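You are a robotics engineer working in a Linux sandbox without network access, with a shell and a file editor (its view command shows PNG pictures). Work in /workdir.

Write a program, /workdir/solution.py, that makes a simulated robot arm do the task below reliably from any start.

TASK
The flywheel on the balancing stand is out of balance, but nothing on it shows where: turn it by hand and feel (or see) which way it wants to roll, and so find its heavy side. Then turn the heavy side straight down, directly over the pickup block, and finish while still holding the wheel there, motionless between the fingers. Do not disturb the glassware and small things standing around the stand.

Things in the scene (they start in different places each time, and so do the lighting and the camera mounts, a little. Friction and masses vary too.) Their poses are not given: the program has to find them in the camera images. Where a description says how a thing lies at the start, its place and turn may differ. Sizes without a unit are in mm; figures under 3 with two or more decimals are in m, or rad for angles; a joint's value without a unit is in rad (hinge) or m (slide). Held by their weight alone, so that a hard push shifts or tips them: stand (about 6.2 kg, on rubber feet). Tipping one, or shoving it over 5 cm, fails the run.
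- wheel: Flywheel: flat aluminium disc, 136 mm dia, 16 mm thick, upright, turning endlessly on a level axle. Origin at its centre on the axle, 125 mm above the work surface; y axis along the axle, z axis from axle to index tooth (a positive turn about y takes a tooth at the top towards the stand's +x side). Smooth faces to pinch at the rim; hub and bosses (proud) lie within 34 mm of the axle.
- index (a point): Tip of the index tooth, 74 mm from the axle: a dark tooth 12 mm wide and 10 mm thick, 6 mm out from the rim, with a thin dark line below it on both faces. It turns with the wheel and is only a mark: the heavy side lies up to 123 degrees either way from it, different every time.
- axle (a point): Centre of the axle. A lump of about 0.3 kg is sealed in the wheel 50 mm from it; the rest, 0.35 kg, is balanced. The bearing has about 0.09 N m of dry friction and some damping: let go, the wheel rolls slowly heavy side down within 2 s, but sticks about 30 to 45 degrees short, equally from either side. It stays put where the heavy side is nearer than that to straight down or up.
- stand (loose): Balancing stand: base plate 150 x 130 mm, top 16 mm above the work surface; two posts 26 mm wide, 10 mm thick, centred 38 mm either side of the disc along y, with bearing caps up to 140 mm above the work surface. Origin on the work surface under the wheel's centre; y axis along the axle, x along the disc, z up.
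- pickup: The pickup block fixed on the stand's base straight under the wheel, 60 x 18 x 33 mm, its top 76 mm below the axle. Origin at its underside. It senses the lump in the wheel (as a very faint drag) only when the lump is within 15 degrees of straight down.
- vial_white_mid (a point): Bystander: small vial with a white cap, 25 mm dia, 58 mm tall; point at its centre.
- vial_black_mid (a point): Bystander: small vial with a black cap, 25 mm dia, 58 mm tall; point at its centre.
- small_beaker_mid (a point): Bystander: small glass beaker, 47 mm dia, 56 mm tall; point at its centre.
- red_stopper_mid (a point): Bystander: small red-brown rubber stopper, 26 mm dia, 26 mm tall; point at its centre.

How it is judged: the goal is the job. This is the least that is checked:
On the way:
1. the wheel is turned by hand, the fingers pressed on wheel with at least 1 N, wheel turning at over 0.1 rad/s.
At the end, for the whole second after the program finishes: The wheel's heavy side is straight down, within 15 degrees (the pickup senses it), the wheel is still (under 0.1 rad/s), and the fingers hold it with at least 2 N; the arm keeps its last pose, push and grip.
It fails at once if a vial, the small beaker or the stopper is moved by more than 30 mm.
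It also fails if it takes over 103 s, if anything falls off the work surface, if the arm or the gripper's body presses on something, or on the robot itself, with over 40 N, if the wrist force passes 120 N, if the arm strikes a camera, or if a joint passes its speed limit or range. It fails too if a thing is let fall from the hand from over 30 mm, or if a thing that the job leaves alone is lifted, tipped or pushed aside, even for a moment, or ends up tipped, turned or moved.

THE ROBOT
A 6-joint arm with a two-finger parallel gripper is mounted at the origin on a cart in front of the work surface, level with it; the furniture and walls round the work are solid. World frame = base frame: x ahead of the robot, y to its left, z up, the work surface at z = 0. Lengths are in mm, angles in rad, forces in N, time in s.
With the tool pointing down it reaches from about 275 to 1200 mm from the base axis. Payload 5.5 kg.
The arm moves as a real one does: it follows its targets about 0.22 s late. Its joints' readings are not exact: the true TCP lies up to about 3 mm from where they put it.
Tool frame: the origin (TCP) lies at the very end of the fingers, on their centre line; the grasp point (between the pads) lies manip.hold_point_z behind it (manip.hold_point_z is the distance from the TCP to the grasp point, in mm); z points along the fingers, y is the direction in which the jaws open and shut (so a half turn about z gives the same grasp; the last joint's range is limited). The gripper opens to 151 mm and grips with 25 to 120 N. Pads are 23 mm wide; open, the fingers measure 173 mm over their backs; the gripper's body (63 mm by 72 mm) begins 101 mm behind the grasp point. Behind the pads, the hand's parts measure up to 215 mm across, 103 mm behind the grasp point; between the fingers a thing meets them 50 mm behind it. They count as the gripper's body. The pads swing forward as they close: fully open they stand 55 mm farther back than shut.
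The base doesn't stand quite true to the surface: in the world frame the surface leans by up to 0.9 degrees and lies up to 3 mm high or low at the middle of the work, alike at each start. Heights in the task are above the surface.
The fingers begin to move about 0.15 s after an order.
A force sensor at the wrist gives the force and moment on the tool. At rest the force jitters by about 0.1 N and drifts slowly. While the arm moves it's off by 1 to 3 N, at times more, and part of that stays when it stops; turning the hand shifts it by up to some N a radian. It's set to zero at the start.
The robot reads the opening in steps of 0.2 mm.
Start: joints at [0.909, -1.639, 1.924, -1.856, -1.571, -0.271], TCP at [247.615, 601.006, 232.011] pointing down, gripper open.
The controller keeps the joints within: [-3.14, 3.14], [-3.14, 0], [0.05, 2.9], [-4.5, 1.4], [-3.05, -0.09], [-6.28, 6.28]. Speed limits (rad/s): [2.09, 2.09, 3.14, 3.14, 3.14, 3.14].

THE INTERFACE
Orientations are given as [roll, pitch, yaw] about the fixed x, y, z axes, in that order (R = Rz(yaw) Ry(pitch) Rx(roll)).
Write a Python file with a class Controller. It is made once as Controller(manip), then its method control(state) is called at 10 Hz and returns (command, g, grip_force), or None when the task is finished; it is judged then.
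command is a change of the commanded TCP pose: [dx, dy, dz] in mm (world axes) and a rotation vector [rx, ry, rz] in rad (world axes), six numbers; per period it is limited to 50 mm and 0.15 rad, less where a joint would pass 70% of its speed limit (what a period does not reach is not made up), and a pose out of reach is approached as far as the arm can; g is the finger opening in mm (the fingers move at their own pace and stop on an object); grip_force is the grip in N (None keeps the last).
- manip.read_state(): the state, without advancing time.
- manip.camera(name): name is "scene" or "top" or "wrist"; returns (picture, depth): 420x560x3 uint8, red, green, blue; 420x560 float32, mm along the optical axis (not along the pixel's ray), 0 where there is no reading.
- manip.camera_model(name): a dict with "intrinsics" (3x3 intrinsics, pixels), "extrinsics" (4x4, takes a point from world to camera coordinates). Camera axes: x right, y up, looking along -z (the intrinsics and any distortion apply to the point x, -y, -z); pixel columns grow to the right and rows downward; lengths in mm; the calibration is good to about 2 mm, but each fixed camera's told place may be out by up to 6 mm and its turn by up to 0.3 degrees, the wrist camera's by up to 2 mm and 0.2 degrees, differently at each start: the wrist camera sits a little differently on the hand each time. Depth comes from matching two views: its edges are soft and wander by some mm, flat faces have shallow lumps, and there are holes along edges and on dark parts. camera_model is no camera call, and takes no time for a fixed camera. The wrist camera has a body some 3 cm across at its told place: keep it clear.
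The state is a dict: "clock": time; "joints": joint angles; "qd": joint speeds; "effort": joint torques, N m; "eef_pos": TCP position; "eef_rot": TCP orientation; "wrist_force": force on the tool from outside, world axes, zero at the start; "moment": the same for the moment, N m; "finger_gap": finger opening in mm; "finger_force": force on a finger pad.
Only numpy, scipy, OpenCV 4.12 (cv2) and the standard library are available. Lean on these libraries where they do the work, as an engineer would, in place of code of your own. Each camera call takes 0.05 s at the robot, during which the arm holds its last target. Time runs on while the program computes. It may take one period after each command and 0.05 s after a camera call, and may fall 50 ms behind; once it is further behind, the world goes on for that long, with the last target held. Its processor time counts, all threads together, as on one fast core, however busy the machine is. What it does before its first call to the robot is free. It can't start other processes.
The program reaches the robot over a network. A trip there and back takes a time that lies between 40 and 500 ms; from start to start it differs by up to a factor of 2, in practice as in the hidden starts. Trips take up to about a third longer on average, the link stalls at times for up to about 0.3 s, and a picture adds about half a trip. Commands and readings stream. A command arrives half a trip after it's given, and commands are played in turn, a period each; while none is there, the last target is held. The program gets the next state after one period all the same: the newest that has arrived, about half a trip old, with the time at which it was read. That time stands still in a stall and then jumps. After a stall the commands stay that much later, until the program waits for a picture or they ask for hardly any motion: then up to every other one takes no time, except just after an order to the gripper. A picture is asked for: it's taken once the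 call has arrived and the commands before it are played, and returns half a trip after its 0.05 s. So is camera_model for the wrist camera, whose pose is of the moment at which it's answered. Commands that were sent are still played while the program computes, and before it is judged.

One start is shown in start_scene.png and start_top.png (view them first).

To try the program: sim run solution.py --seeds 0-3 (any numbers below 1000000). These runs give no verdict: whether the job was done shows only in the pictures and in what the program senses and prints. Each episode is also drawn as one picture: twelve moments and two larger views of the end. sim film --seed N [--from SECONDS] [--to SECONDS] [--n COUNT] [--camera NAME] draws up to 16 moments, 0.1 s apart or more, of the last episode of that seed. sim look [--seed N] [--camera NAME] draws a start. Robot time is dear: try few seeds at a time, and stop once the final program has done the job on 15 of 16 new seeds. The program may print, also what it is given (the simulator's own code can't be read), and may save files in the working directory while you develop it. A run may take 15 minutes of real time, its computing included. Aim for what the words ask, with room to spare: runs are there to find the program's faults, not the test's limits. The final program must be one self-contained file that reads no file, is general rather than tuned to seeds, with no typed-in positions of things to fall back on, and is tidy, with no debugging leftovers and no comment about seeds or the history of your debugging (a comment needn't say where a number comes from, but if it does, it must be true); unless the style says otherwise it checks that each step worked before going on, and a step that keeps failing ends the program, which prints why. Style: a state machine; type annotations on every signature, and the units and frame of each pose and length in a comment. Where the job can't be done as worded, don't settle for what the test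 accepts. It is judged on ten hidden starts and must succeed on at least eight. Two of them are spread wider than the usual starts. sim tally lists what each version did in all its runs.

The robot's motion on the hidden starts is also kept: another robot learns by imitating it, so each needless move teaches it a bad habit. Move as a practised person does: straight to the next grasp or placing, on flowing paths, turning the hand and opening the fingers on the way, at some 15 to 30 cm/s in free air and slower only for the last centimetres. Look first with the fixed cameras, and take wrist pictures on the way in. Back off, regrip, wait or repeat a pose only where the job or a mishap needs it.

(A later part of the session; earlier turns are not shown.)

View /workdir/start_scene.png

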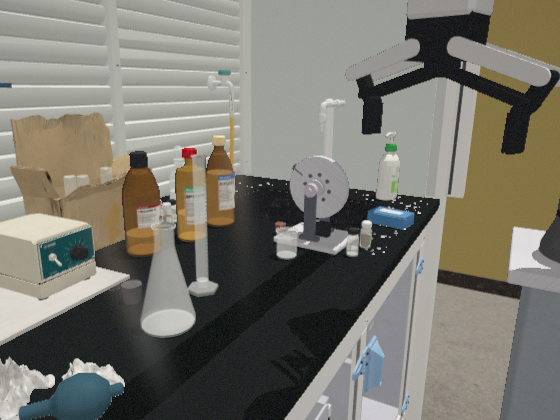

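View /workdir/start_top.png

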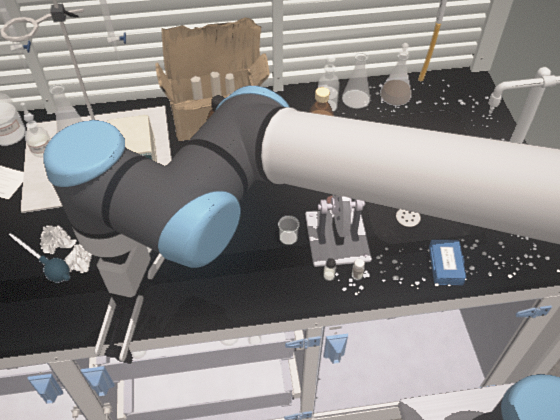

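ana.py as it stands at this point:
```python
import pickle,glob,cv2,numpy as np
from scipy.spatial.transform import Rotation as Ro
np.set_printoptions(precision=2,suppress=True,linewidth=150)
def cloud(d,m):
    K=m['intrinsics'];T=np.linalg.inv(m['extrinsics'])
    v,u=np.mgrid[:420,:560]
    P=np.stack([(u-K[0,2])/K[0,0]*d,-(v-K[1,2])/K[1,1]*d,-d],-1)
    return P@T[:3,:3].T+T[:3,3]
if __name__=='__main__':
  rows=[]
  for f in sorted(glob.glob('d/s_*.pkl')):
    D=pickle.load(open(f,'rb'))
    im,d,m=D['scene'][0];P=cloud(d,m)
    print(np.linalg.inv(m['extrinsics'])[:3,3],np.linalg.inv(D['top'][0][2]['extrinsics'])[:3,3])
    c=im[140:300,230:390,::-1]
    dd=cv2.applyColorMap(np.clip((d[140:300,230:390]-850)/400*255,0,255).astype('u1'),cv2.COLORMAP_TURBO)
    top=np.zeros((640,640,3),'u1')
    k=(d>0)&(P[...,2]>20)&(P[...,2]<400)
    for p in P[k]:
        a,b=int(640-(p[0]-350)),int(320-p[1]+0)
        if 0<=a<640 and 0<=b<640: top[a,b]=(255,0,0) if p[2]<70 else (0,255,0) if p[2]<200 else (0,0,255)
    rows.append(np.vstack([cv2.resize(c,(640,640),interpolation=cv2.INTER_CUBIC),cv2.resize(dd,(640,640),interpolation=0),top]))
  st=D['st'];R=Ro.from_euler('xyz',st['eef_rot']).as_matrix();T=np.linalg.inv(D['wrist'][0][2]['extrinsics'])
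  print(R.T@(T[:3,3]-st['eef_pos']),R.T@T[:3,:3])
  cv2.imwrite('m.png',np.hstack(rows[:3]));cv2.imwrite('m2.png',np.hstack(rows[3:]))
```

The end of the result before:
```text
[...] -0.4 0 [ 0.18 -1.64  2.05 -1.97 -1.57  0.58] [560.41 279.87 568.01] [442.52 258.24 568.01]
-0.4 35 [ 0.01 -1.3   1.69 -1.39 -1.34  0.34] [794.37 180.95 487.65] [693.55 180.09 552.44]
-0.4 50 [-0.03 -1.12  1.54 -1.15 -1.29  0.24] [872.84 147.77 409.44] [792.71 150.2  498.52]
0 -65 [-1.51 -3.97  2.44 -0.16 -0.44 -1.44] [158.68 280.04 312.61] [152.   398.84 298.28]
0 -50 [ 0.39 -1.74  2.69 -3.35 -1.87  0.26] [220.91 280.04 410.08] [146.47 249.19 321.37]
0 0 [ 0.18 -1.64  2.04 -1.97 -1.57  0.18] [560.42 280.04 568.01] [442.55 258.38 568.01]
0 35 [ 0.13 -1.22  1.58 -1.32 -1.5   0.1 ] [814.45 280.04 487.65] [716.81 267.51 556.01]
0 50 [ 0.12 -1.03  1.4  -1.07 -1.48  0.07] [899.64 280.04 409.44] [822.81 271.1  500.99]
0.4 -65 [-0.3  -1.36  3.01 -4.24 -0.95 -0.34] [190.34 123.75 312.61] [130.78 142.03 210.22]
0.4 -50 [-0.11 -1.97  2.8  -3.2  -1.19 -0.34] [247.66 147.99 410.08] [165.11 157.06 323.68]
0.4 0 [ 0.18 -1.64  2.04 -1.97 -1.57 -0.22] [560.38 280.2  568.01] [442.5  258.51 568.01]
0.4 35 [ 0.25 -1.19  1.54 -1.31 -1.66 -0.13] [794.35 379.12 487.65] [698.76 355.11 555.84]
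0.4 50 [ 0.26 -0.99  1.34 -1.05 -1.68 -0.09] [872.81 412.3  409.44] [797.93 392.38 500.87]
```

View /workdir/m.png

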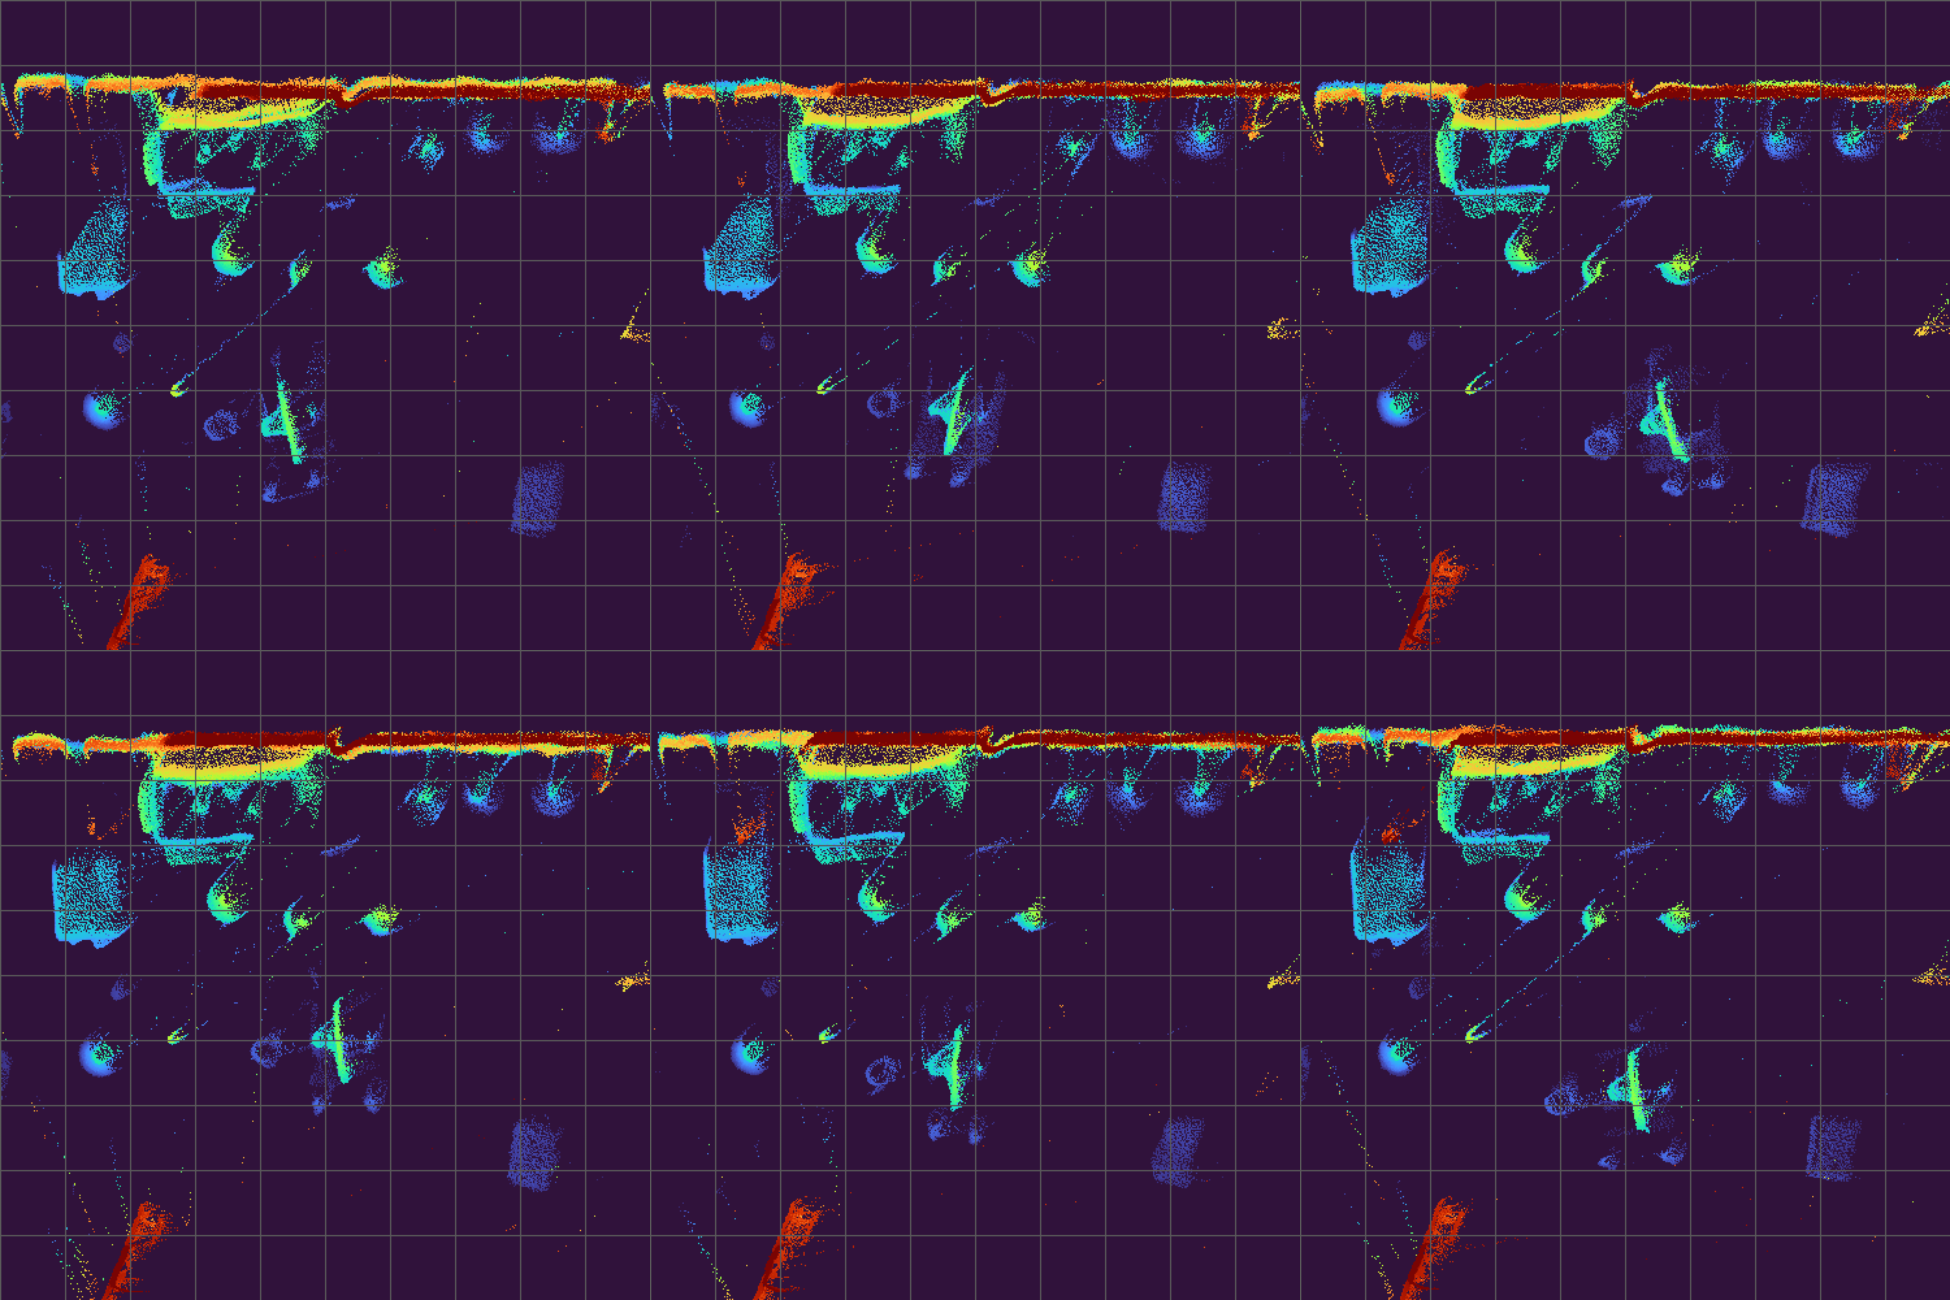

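```bash
cd /workdir; cat > perc.py <<'E'
from __future__ import annotations
from dataclasses import dataclass
import cv2
import numpy as np
from scipy import ndimage
from scipy.optimize import least_squares
from scipy.spatial.transform import Rotation
Array = np.ndarray
UP = np.array([0.0, 0.0, 1.0])
WHEEL_RADIUS = 68.0
HALF_THICKNESS = 8.0
AXLE_HEIGHT = 125.0
BOSS_RADIUS = 28.0
BOSS_PITCH = np.pi/4

class View:
    def __init__(self, picture: Array, depth: Array, model: dict) -> None:
        self.grey = picture.astype(np.float32).mean(axis=2)
        self.depth = depth
        self.intrinsics = np.asarray(model["intrinsics"], float)
        self.extrinsics = np.asarray(model["extrinsics"], float)
        self.eye = np.linalg.inv(self.extrinsics)[:3, 3]

    def cloud(self) -> tuple[Array, Array]:
        k = self.intrinsics
        row, col = np.indices(self.depth.shape)
        rays = np.stack([(col - k[0, 2]) / k[0, 0], (k[1, 2] - row) / k[1, 1], -np.ones(row.shape)], -1)
        points = (rays * self.depth[..., None]) @ self.extrinsics[:3, :3] + self.eye
        spread = cv2.morphologyEx(self.depth, cv2.MORPH_GRADIENT, np.ones((3, 3), np.uint8))
        return points, (self.depth > 0) & (spread < 0.025 * self.depth)

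    def project(self, points: Array) -> tuple[Array, Array]:
        k = self.intrinsics
        local = points @ self.extrinsics[:3, :3].T + self.extrinsics[:3, 3]
        depth = -local[..., 2]
        return np.stack([k[1, 2] - k[1, 1] * local[..., 1] / depth, k[0, 2] + k[0, 0] * local[..., 0] / depth]), depth

    def brightness(self, points: Array) -> Array:
        return ndimage.map_coordinates(self.grey, self.project(points)[0], order=1, mode="nearest")

    def depth_beyond(self, points: Array) -> Array:
        pixel, depth = self.project(points)
        seen = ndimage.map_coordinates(self.depth, pixel, order=0)
        return np.where(seen > 0, seen - depth, np.nan)

@dataclass
class Disc:
    centre: Array
    yaw: float
    @property
    def axes(self) -> Array:
        return Rotation.from_euler("z", self.yaw).as_matrix()
    def local(self, points):
        return (points - self.centre) @ self.axes
    def point(self, angle, radius, along=0.0):
        x, y, z = np.broadcast_arrays(radius * np.sin(angle), along, radius * np.cos(angle))
        return np.stack([x, y, z], -1) @ self.axes.T + self.centre

def find_face(view: View):
    points, solid = view.cloud()
    tops = points[solid & (np.abs(points[..., 2] - AXLE_HEIGHT - 50.0) < 5.0)]
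    tops = tops[np.linalg.norm(tops[:, :2], axis=1) < 1200.0]
    centres = tops[np.unique(np.round(tops[:, :2] / 6.0), axis=0, return_index=True)[1]] * [1, 1, 0] + AXLE_HEIGHT * UP
    around = np.radians(np.arange(-130, 131, 20))
    best_score, face = 0.0, None
    for yaw in np.radians(np.arange(-90, 90, 7.5)):
        shape = Disc(np.zeros(3), yaw)
        if abs(shape.axes[:, 1] @ view.extrinsics[2, :3]) < 0.35: continue
        on = np.abs(view.depth_beyond(centres[:, None] + shape.point(around, 54.0))) < 7.0
        past = ~(np.abs(view.depth_beyond(centres[:, None] + shape.point(around, 84.0))) < 25.0)
        score = (on & past).mean(axis=1)
        if score.max() > best_score:
            best_score, face = score.max(), Disc(centres[score.argmax()], yaw)
    print(best_score)
    for _ in range(3):
        local = face.local(points[solid])
        radius = np.hypot(local[:, 0], local[:, 2])
        ring = local[(radius > 40) & (radius < 62) & (np.abs(local[:, 1]) < 10) & (local[:, 2] > -25)]
        slope, offset = np.polyfit(ring[:, 0], ring[:, 1], 1)
        face = Disc(face.centre + offset * face.axes[:, 1], face.yaw + np.arctan(slope))
    return face

def spot_contrast(view, face, angle):
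    rim = np.radians(np.arange(0, 360, 60))
    spots = face.point(angle, BOSS_RADIUS)
    halo = view.brightness(spots[..., None, :] + face.point(rim, 6.0) - face.centre)
    halo = np.sort(halo,axis=-1)[...,1]
    return np.clip(1 - view.brightness(spots) / (halo + 1), 0, 1)
E
cat > t1.py <<'E'
from ana import *
from perc import *
import time
rows=[]
for f in sorted(glob.glob('d/s_*.pkl')):
    D=pickle.load(open(f,'rb'));v=View(*D['scene'][0]);t=time.time();F=find_face(v);print(F,time.time()-t, find_face(View(*D['scene'][1])))
    z,x=np.mgrid[80:-80:-.25,-80:80:.25]
    I=v.brightness(F.centre+x[...,None]*F.axes[:,0]+z[...,None]*UP).astype('u1')
    for r in (28,44,68):cv2.circle(I,(320,320),r*4,255)
    rows.append(I)
cv2.imwrite('m.png',np.vstack([np.hstack(rows[:3]),np.hstack(rows[3:])]))
E
python3 t1.py
```

View /workdir/m.png

```text
1.0
1.0
Disc(centre=array([547.26, 357.43, 125.  ]), yaw=np.float64(0.22530808108096972)) 0.5323736667633057 Disc(centre=array([543.78, 356.86, 125.  ]), yaw=np.float64(0.23259461013735025))
0.7857142857142857
0.7142857142857143
Disc(centre=array([553.92, 333.9 , 125.  ]), yaw=np.float64(-0.2039552478001091)) 0.38266444206237793 Disc(centre=array([554.37, 334.16, 125.  ]), yaw=np.float64(-0.2090032668997487))
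1.0
0.8571428571428571
Disc(centre=array([547.16, 234.02, 125.  ]), yaw=np.float64(0.2622151457672888)) 0.33191776275634766 Disc(centre=array([547.9 , 233.77, 125.  ]), yaw=np.float64(0.2681983392891044))
1.0
0.7857142857142857
Disc(centre=array([601.91, 279.36, 125.  ]), yaw=np.float64(0.07337480868355761)) 0.22967171669006348 Disc(centre=array([593.99, 279.34, 125.  ]), yaw=np.float64(0.1040982670487299))
0.9285714285714286
0.9285714285714286
Disc(centre=array([554.73, 330.44, 125.  ]), yaw=np.float64(-0.054788475356690736)) 0.17295598983764648 Disc(centre=array([560.2 , 330.85, 125.  ]), yaw=np.float64(-0.061747129109254444))
1.0
1.0
Disc(centre=array([524.36, 286.16, 125.  ]), yaw=np.float64(0.11264507504602149)) 0.14949560165405273 Disc(centre=array([522.42, 285.88, 125.  ]), yaw=np.float64(0.12373645601859588))
```

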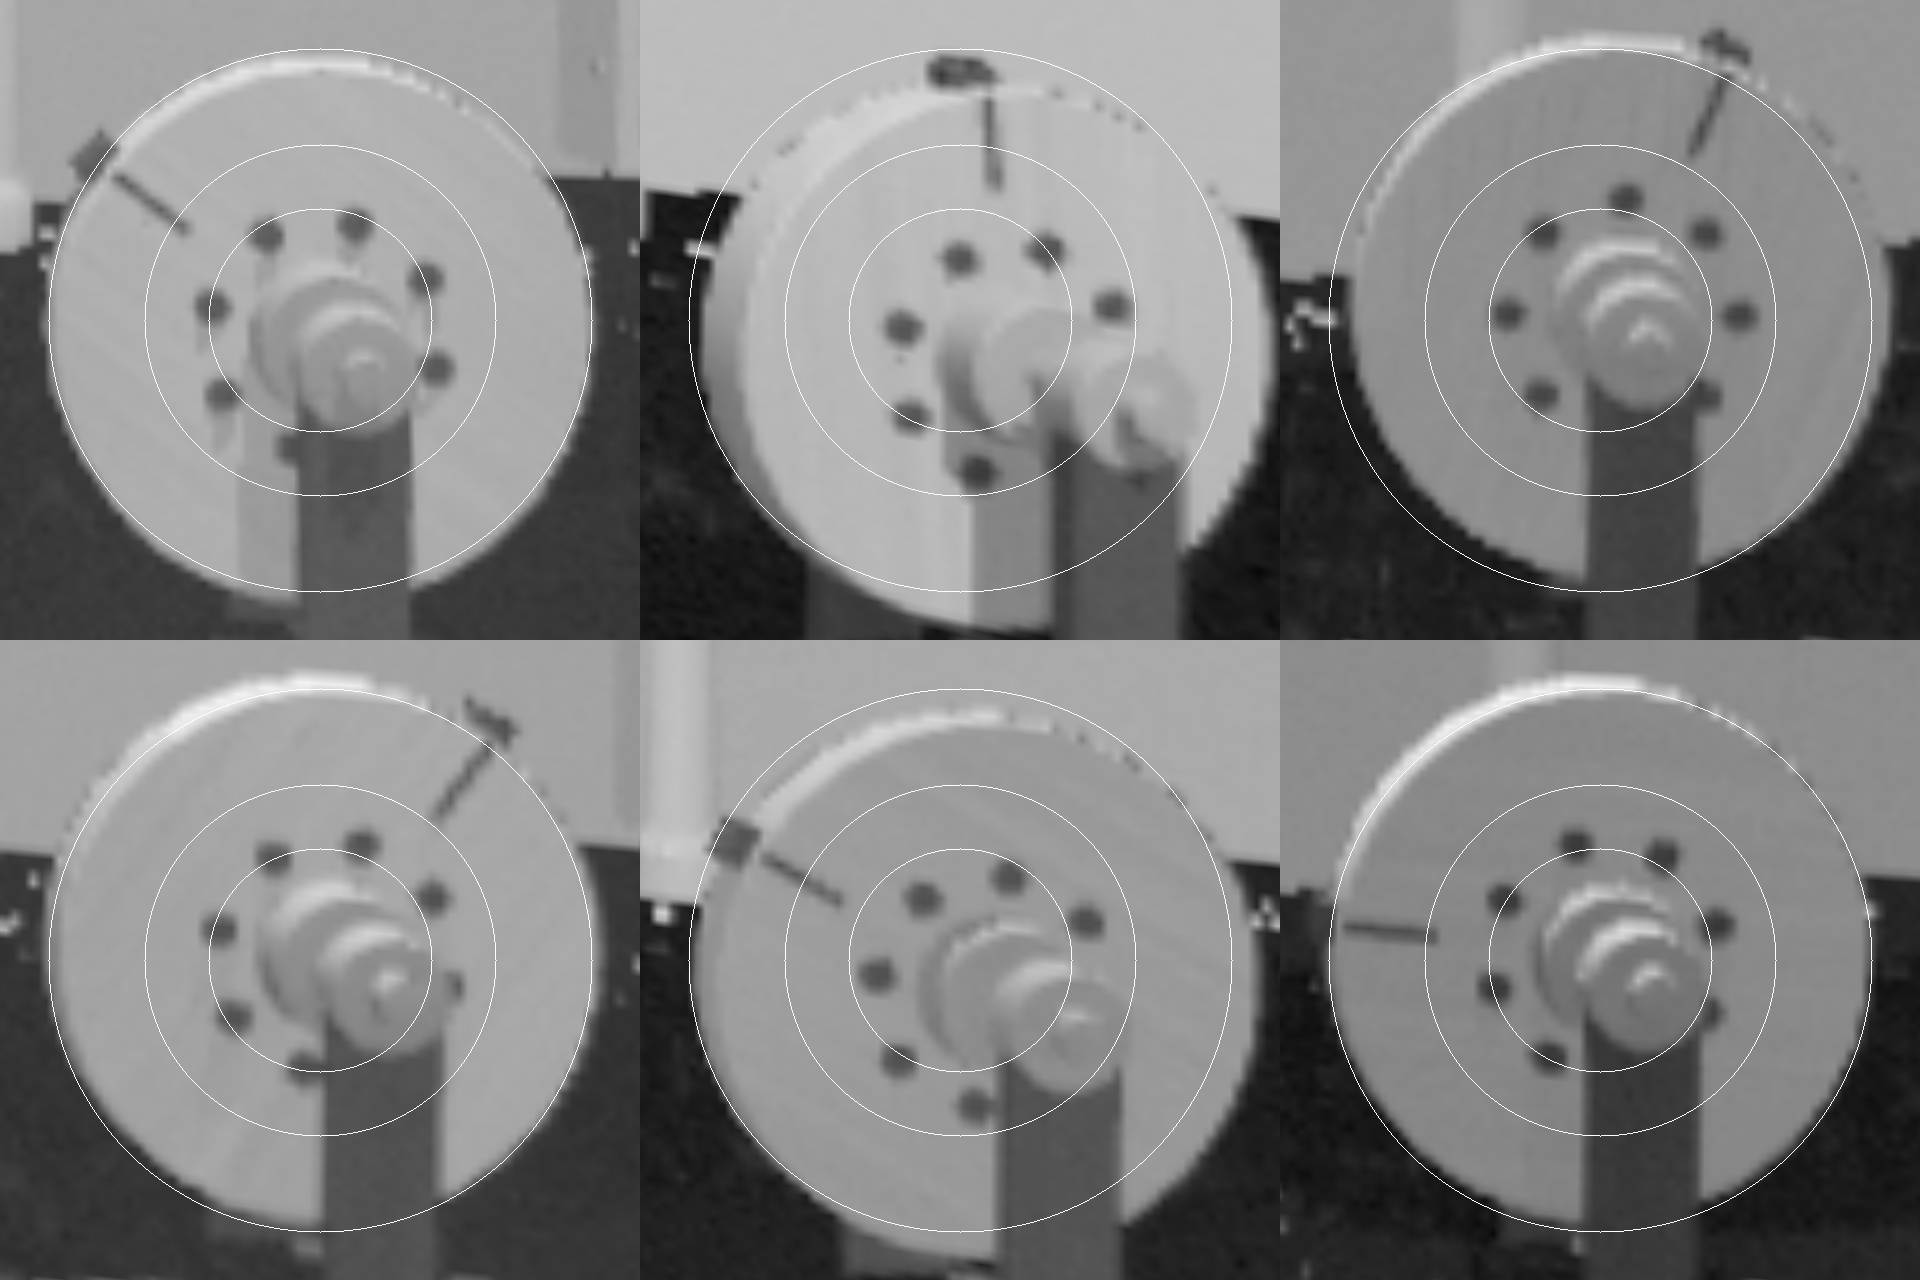

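```bash
cd /workdir; cat > probe1.py <<'E'
import sys; sys.path.insert(0,'/workdir')
import pickle
from perc import *
class Controller:
    def __init__(s, m): s.m=m; s.g=s.run(); s.L=[]; s.D={'pics':[]}; s.gap=150
    def control(s, st):
        s.st=st
        c=next(s.g,None)
        s.L.append((st,s.p.copy(),s.R.as_quat(),s.gap))
        if c is None:
            s.D['L']=s.L; pickle.dump(s.D,open('/workdir/d/w_%d.pkl'%int(s.F.centre[1]),'wb'))
        return c
    def to(s,p,R):
        c=np.r_[p-s.p,(R*s.R.inv()).as_rotvec()]; s.p=p; s.R=R
        return c,s.gap,25
    def pose(s,t,r):
        t=np.radians(t)
        return s.F.point(t,r,-8), Rotation.from_euler('z',s.F.yaw)*Rotation.from_euler('y',t+np.pi)
    def line(s,p,R,n):
        p0,R0=s.p,s.R; rv=(R*R0.inv()).as_rotvec()
        for i in range(1,n+1):
            u=.5-.5*np.cos(np.pi*i/n); yield s.to(p0+u*(p-p0),Rotation.from_rotvec(u*rv)*R0)
    def pic(s,c):
        im,d=s.m.camera(c); s.D['pics'].append((c,im,d,s.m.camera_model(c),s.m.read_state())); return View(im,d,s.D['pics'][-1][3])
    def hold(s,n):
        for i in range(n): yield s.to(s.p,s.R)
    def run(s):
        s.p=np.array(s.st['eef_pos']); s.R=Rotation.from_euler('xyz',s.st['eef_rot'])
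        s.F=find_face(s.pic('scene')); s.D['F']=(s.F.centre,s.F.yaw); s.gap=50
        yield from s.line(*s.pose(-40,130),30)
        yield from s.hold(4); s.pic('wrist'); s.pic('scene')
        yield from s.line(*s.pose(-40,95),8)
        yield from s.hold(4); s.pic('wrist')
        for i in range(1,26):
            yield s.to(*s.pose(-40+70*(.5-.5*np.cos(np.pi*i/25)),95))
        yield from s.hold(8); s.pic('wrist'); s.pic('scene'); s.pic('top')
E
sim run probe1.py --seeds 1-3; cat > t2.py <<'E'
from ana import *
rows=[]
for f in sorted(glob.glob('d/w_*.pkl')):
    D=pickle.load(open(f,'rb'));p=D['pics']
    rows.append(np.hstack([p[1][1][...,::-1],cv2.applyColorMap(np.clip((p[1][2]-200)/300*255,0,255).astype('u1'),cv2.COLORMAP_TURBO),p[4][1][...,::-1],p[5][1][...,::-1]]))
cv2.imwrite('m.png',np.vstack(rows))
for st,p,q,g in D['L']:
    print('%.2f'%st['clock'],p,st['eef_pos']-p,np.degrees((Ro.from_quat(q)*Ro.from_euler('xyz',st['eef_rot']).inv()).as_rotvec()),st['wrist_force'],st['finger_gap'])
E
python3 t2.py
```

View /workdir/m.png

```text
seed 1: ran (10.99 s)
  peaks (forces smoothed over 0.04 s; joint_speed as a share of its limit): {'wrist_N': 0.57, 'joint_speed': 0.4}
  printed:
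    0.9285714285714286
seed 2: ran (10.9 s, 0.11 s of it while the program computed)
  peaks (forces smoothed over 0.04 s; joint_speed as a share of its limit): {'wrist_N': 0.57, 'joint_speed': 0.36}
  printed:
    0.7857142857142857
seed 3: ran (11.02 s, 0.05 s of it while the program computed)
  peaks (forces smoothed over 0.04 s; joint_speed as a share of its limit): {'wrist_N': 0.63, 'joint_speed': 0.56}
  printed:
    1.0
seed 1 drawn, picture: /workdir/pics/film_9_1.png
seed 2 drawn, picture: /workdir/pics/film_9_2.png
seed 3 drawn, picture: /workdir/pics/film_9_3.png
3 run
0.00 [248.22 600.3  231.98] [-0.61  0.71  0.02] [-0.11 -0.06  0.26] [0. 0. 0.] 150.72
0.35 [250.04 598.18 231.92] [-2.42  2.83  0.09] [-0.44 -0.23  1.05] [ 0.04 -0.08 -0.  ] 150.72
0.45 [253.06 594.69 231.82] [-5.4   6.26  0.19] [-0.98 -0.52  2.33] [ 0.04  0.04 -0.11] 150.72
0.54 [257.24 589.85 231.68] [-9.29 10.79  0.34] [-1.68 -0.89  4.02] [ 0.04 -0.03  0.12] 145.536
0.64 [262.54 583.72 231.51] [-13.73  15.84   0.45] [-2.47 -1.31  5.91] [-0.16  0.42 -0.05] 133.24800000000002
0.75 [268.89 576.37 231.29] [-18.02  20.86   0.59] [-3.25 -1.72  7.77] [ 0.03 -0.16 -0.22] 115.77600000000001
0.85 [276.23 567.87 231.05] [-22.35  25.89   0.72] [-4.04 -2.13  9.64] [-0.12  0.09  0.07] 96.57600000000001
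0.95 [284.48 558.32 230.78] [-26.48  30.7    0.82] [-4.79 -2.52 11.43] [-0.17  0.21 -0.  ] 77.75999999999999
1.04 [293.54 547.83 230.47] [-30.83  35.74   0.94] [-5.58 -2.92 13.31] [-0.33  0.05  0.3 ] 63.168
1.15 [303.32 536.5  230.15] [-33.9   39.31   0.99] [-6.15 -3.2  14.63] [-0.24 -0.29  0.86] 50.112
1.24 [313.72 524.47 229.8 ] [-37.71  43.74   1.06] [-6.85 -3.56 16.28] [-0.09  0.28  0.1 ] 49.92
1.35 [324.61 511.86 229.44] [-39.82  46.24   1.08] [-7.26 -3.76 17.2 ] [-0.8  -0.02 -0.84] 49.92
1.45 [335.87 498.82 229.07] [-42.14  48.93   1.1 ] [-7.7  -3.97 18.2 ] [ 0.12  0.47 -0.99] 49.92
1.55 [347.39 485.48 228.68] [-43.99  51.11   1.11] [-8.06 -4.15 19.  ] [ 0.25  0.65 -0.61] 49.92
1.64 [359.04 472.   228.29] [-46.23  53.77   1.14] [-8.49 -4.37 19.97] [ 0.52  0.18 -0.26] 49.92
1.75 [370.69 458.51 227.91] [-46.2   53.79   1.04] [-8.52 -4.38 19.96] [-0.02 -0.37 -0.22] 49.92
1.85 [382.21 445.18 227.52] [-46.5   54.33   1.08] [-8.61 -4.43 20.11] [ 0.23  0.46 -0.38] 49.92
1.95 [393.48 432.14 227.15] [-46.28  54.26   1.05] [-8.61 -4.43 20.04] [-1.24  0.42  0.03] 49.92
2.05 [404.36 419.53 226.79] [-45.56  53.61   1.02] [-8.51 -4.39 19.74] [ 0.22 -0.21  0.18] 49.92
2.14 [414.76 407.5  226.44] [-45.28  53.49   1.01] [-8.48 -4.39 19.65] [-0.24  0.23  0.24] 49.92
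2.25 [424.54 396.17 226.11] [-42.61  50.61   0.93] [-8.03 -4.17 18.52] [-0.8  -0.25  0.22] 49.92
2.35 [433.6  385.68 225.81] [-40.43  48.28   0.86] [-7.65 -3.99 17.61] [0.03 0.86 0.12] 49.92
2.45 [441.85 376.13 225.54] [-37.84  45.39   0.79] [-7.18 -3.76 16.5 ] [-0.54  0.12 -0.12] 49.92
2.54 [449.19 367.63 225.29] [-35.69  42.93   0.7 ] [-6.79 -3.58 15.59] [-0.04  0.12  0.45] 49.92
2.65 [455.54 360.28 225.08] [-31.52  38.06   0.56] [-6.01 -3.19 13.79] [-0.14  0.47 -0.54] 49.92
2.75 [460.84 354.15 224.91] [-27.87  33.69   0.45] [-5.32 -2.84 12.2 ] [-0.24  0.76 -0.9 ] 49.92
2.85 [465.02 349.31 224.77] [-23.92  28.92   0.32] [-4.57 -2.46 10.49] [-0.66  0.46 -0.17] 49.92
2.95 [468.04 345.81 224.67] [-19.75  23.83   0.19] [-3.77 -2.04  8.65] [-0.22 -0.29  0.13] 49.92
3.05 [469.86 343.7  224.61] [-15.33  18.46   0.1 ] [-2.93 -1.6   6.72] [-0.03 -0.79  0.08] 49.92
3.15 [470.47 343.   224.59] [-10.73  12.9    0.  ] [-2.06 -1.13  4.71] [ 0.33 -0.34  0.32] 49.92
3.25 [470.47 343.   224.59] [-6.62  7.93 -0.08] [-1.27 -0.71  2.91] [-0.36 -0.29 -0.06] 49.92
3.35 [470.47 343.   224.59] [-3.6   4.33 -0.05] [-0.7  -0.39  1.6 ] [ 0.33 -0.56  0.19] 49.92
3.45 [470.47 343.   224.59] [-1.76  2.05 -0.08] [-0.34 -0.2   0.78] [-0.3   0.15 -0.06] 49.92
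3.55 [470.47 343.   224.59] [-0.78  0.88 -0.06] [-0.15 -0.09  0.35] [0.02 0.04 0.04] 49.92
3.65 [471.31 342.82 223.57] [-1.18  0.54  0.99] [-0.07 -0.04  0.15] [-0.13 -0.04  0.02] 49.92
4.21 [473.7  342.33 220.66] [-3.22  0.67  3.93] [-0. -0.  0.] [-0.15  0.24  0.18] 49.92
4.32 [477.27 341.59 216.31] [-6.74  1.4   8.24] [-0. -0.  0.] [-0.22  0.29  0.27] 49.92
4.42 [481.49 340.72 211.18] [-10.54   2.23  12.88] [-0.01  0.   -0.  ] [-0.36  0.17  0.38] 49.92
4.52 [485.71 339.85 206.05] [-13.46   2.84  16.51] [-0.01  0.01 -0.  ] [-0.73  0.35  0.76] 49.92
4.61 [489.28 339.11 201.7 ] [-14.92   3.18  18.31] [-0.01  0.01 -0.  ] [-0.21 -0.27  0.6 ] 49.92
4.72 [491.67 338.61 198.79] [-13.84   2.97  16.98] [-0.01  0.   -0.  ] [ 0.09 -0.08  0.69] 49.92
4.82 [492.51 338.44 197.77] [-10.95   2.36  13.43] [-0.  0. -0.] [ 0.2   0.7  -0.01] 49.92
4.91 [492.51 338.44 197.77] [-7.55  1.63  9.23] [ 0. -0.  0.] [-0.18 -0.11 -0.37] 49.92
5.02 [492.51 338.44 197.77] [-4.16  0.89  5.03] [ 0.   -0.01  0.  ] [-0.23  0.23 -0.61] 49.92
5.12 [492.51 338.44 197.77] [-2.07  0.42  2.48] [ 0.   -0.01  0.  ] [-0.06 -0.23 -0.38] 49.92
5.21 [492.51 338.44 197.77] [-1.    0.18  1.14] [ 0.   -0.01  0.  ] [-0.15 -0.08 -0.24] 49.92
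5.32 [492.85 338.37 198.07] [-0.73  0.12  0.14] [0.06 0.26 0.  ] [-0.06  0.24 -0.19] 49.92
5.70 [493.88 338.15 198.93] [-1.39  0.28 -1.14] [ 0.22  1.08 -0.  ] [-0.24  0.15  0.2 ] 49.92
5.80 [495.62 337.8  200.33] [-3.12  0.67 -2.57] [ 0.49  2.39 -0.  ] [-0.35  0.2   0.08] 49.92
5.90 [498.06 337.29 202.18] [-5.42  1.09 -4.34] [ 0.85  4.08 -0.  ] [-0.53  0.15 -0.  ] 49.92
6.00 [501.21 336.64 204.39] [-8.03  1.64 -6.18] [ 1.24  5.94 -0.01] [-0.62  0.14 -0.35] 49.92
6.10 [505.07 335.84 206.84] [-10.77   2.24  -7.87] [ 1.64  7.83 -0.01] [-0.77  0.39 -0.48] 49.92
6.20 [509.62 334.9  209.41] [-13.47   2.89  -9.19] [ 2.04  9.65 -0.02] [-0.34  0.49 -0.54] 49.92
6.30 [514.83 333.82 211.95] [-16.11   3.57 -10.12] [ 2.41 11.34 -0.03] [-0.12  0.07 -0.41] 49.92
6.40 [520.64 332.62 214.33] [-18.62   4.21 -10.57] [ 2.75 12.86 -0.05] [-1.   -0.   -0.46] 49.92
6.50 [526.95 331.31 216.4 ] [-20.96   4.81 -10.49] [ 3.05 14.18 -0.06] [-0.53 -0.07  0.01] 49.92
6.60 [533.66 329.93 218.07] [-23.05   5.32  -9.95] [ 3.31 15.27 -0.09] [-0.86 -0.53 -0.37] 49.92
6.70 [540.65 328.48 219.25] [-24.83   5.73  -8.78] [ 3.52 16.13 -0.11] [-0.12  0.73 -0.61] 49.92
6.80 [547.76 327.01 219.89] [-26.22   6.03  -7.21] [ 3.67 16.73 -0.13] [ 0.66  0.82 -0.03] 49.92
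6.90 [554.83 325.55 219.96] [-27.15   6.2   -5.32] [ 3.75 17.07 -0.14] [-0.62  0.04  0.61] 49.92
7.00 [561.73 324.12 219.51] [-27.55   6.23  -3.24] [ 3.78 17.14 -0.16] [0.4  0.06 0.29] 49.92
7.10 [568.3  322.76 218.58] [-27.38   6.14  -1.07] [ 3.73 16.94 -0.16] [-0.07  0.46  0.79] 49.92
7.20 [574.42 321.5  217.28] [-26.64   5.93   1.  ] [ 3.63 16.48 -0.17] [ 0.13 -0.03  0.36] 49.92
7.30 [579.98 320.35 215.7 ] [-25.36   5.59   2.83] [ 3.46 15.75 -0.16] [0.35 0.04 0.93] 49.92
7.40 [584.91 319.33 213.98] [-23.58   5.16   4.31] [ 3.24 14.78 -0.15] [-0.15  0.14  0.12] 49.92
7.50 [589.13 318.45 212.24] [-21.4    4.65   5.34] [ 2.96 13.57 -0.13] [0.61 0.13 0.08] 49.92
7.60 [592.61 317.74 210.62] [-18.88   4.07   5.88] [ 2.64 12.14 -0.11] [ 0.54 -0.2   0.69] 49.92
7.70 [595.32 317.17 209.23] [-16.11   3.44   5.91] [ 2.28 10.53 -0.09] [ 0.32  0.34 -0.13] 49.92
7.79 [597.27 316.77 208.17] [-13.56   2.88   5.58] [ 1.95  8.99 -0.07] [-0.1   0.36 -0.04] 49.92
7.90 [598.43 316.53 207.5 ] [-10.14   2.12   4.54] [ 1.48  6.82 -0.05] [-0.52 -0.59  0.02] 49.92
8.00 [598.82 316.45 207.27] [-7.04  1.46  3.29] [ 1.04  4.79 -0.04] [0.32 0.1  0.36] 49.92
8.09 [598.82 316.45 207.27] [-4.49  0.9   2.1 ] [ 0.68  3.09 -0.02] [0.18 0.21 0.58] 49.92
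8.20 [598.82 316.45 207.27] [-2.31  0.43  1.05] [ 0.36  1.62 -0.01] [ 0.46 -0.09 -0.13] 49.92
8.30 [598.82 316.45 207.27] [-1.08  0.18  0.4 ] [ 0.18  0.77 -0.  ] [ 0.21  0.31 -0.15] 49.92
8.39 [598.82 316.45 207.27] [-0.49  0.06  0.11] [0.09 0.36 0.  ] [ 0.33  0.12 -0.29] 49.92
8.50 [598.82 316.45 207.27] [-0.19  0.02  0.03] [0.03 0.14 0.  ] [ 0.22 -0.02 -0.11] 49.92
8.60 [598.82 316.45 207.27] [-0.06  0.01  0.02] [0.01 0.06 0.  ] [ 0.07  0.02 -0.09] 49.92
8.70 [598.82 316.45 207.27] [0.01 0.   0.  ] [0.01 0.03 0.  ] [ 0.02  0.02 -0.01] 49.92
8.80 [598.82 316.45 207.27] [-0.    0.    0.01] [0.   0.01 0.  ] [-0.06  0.04 -0.05] 49.92
8.90 [598.82 316.45 207.27] [0.01 0.   0.02] [0. 0. 0.] [ 0.04  0.09 -0.15] 49.92
```

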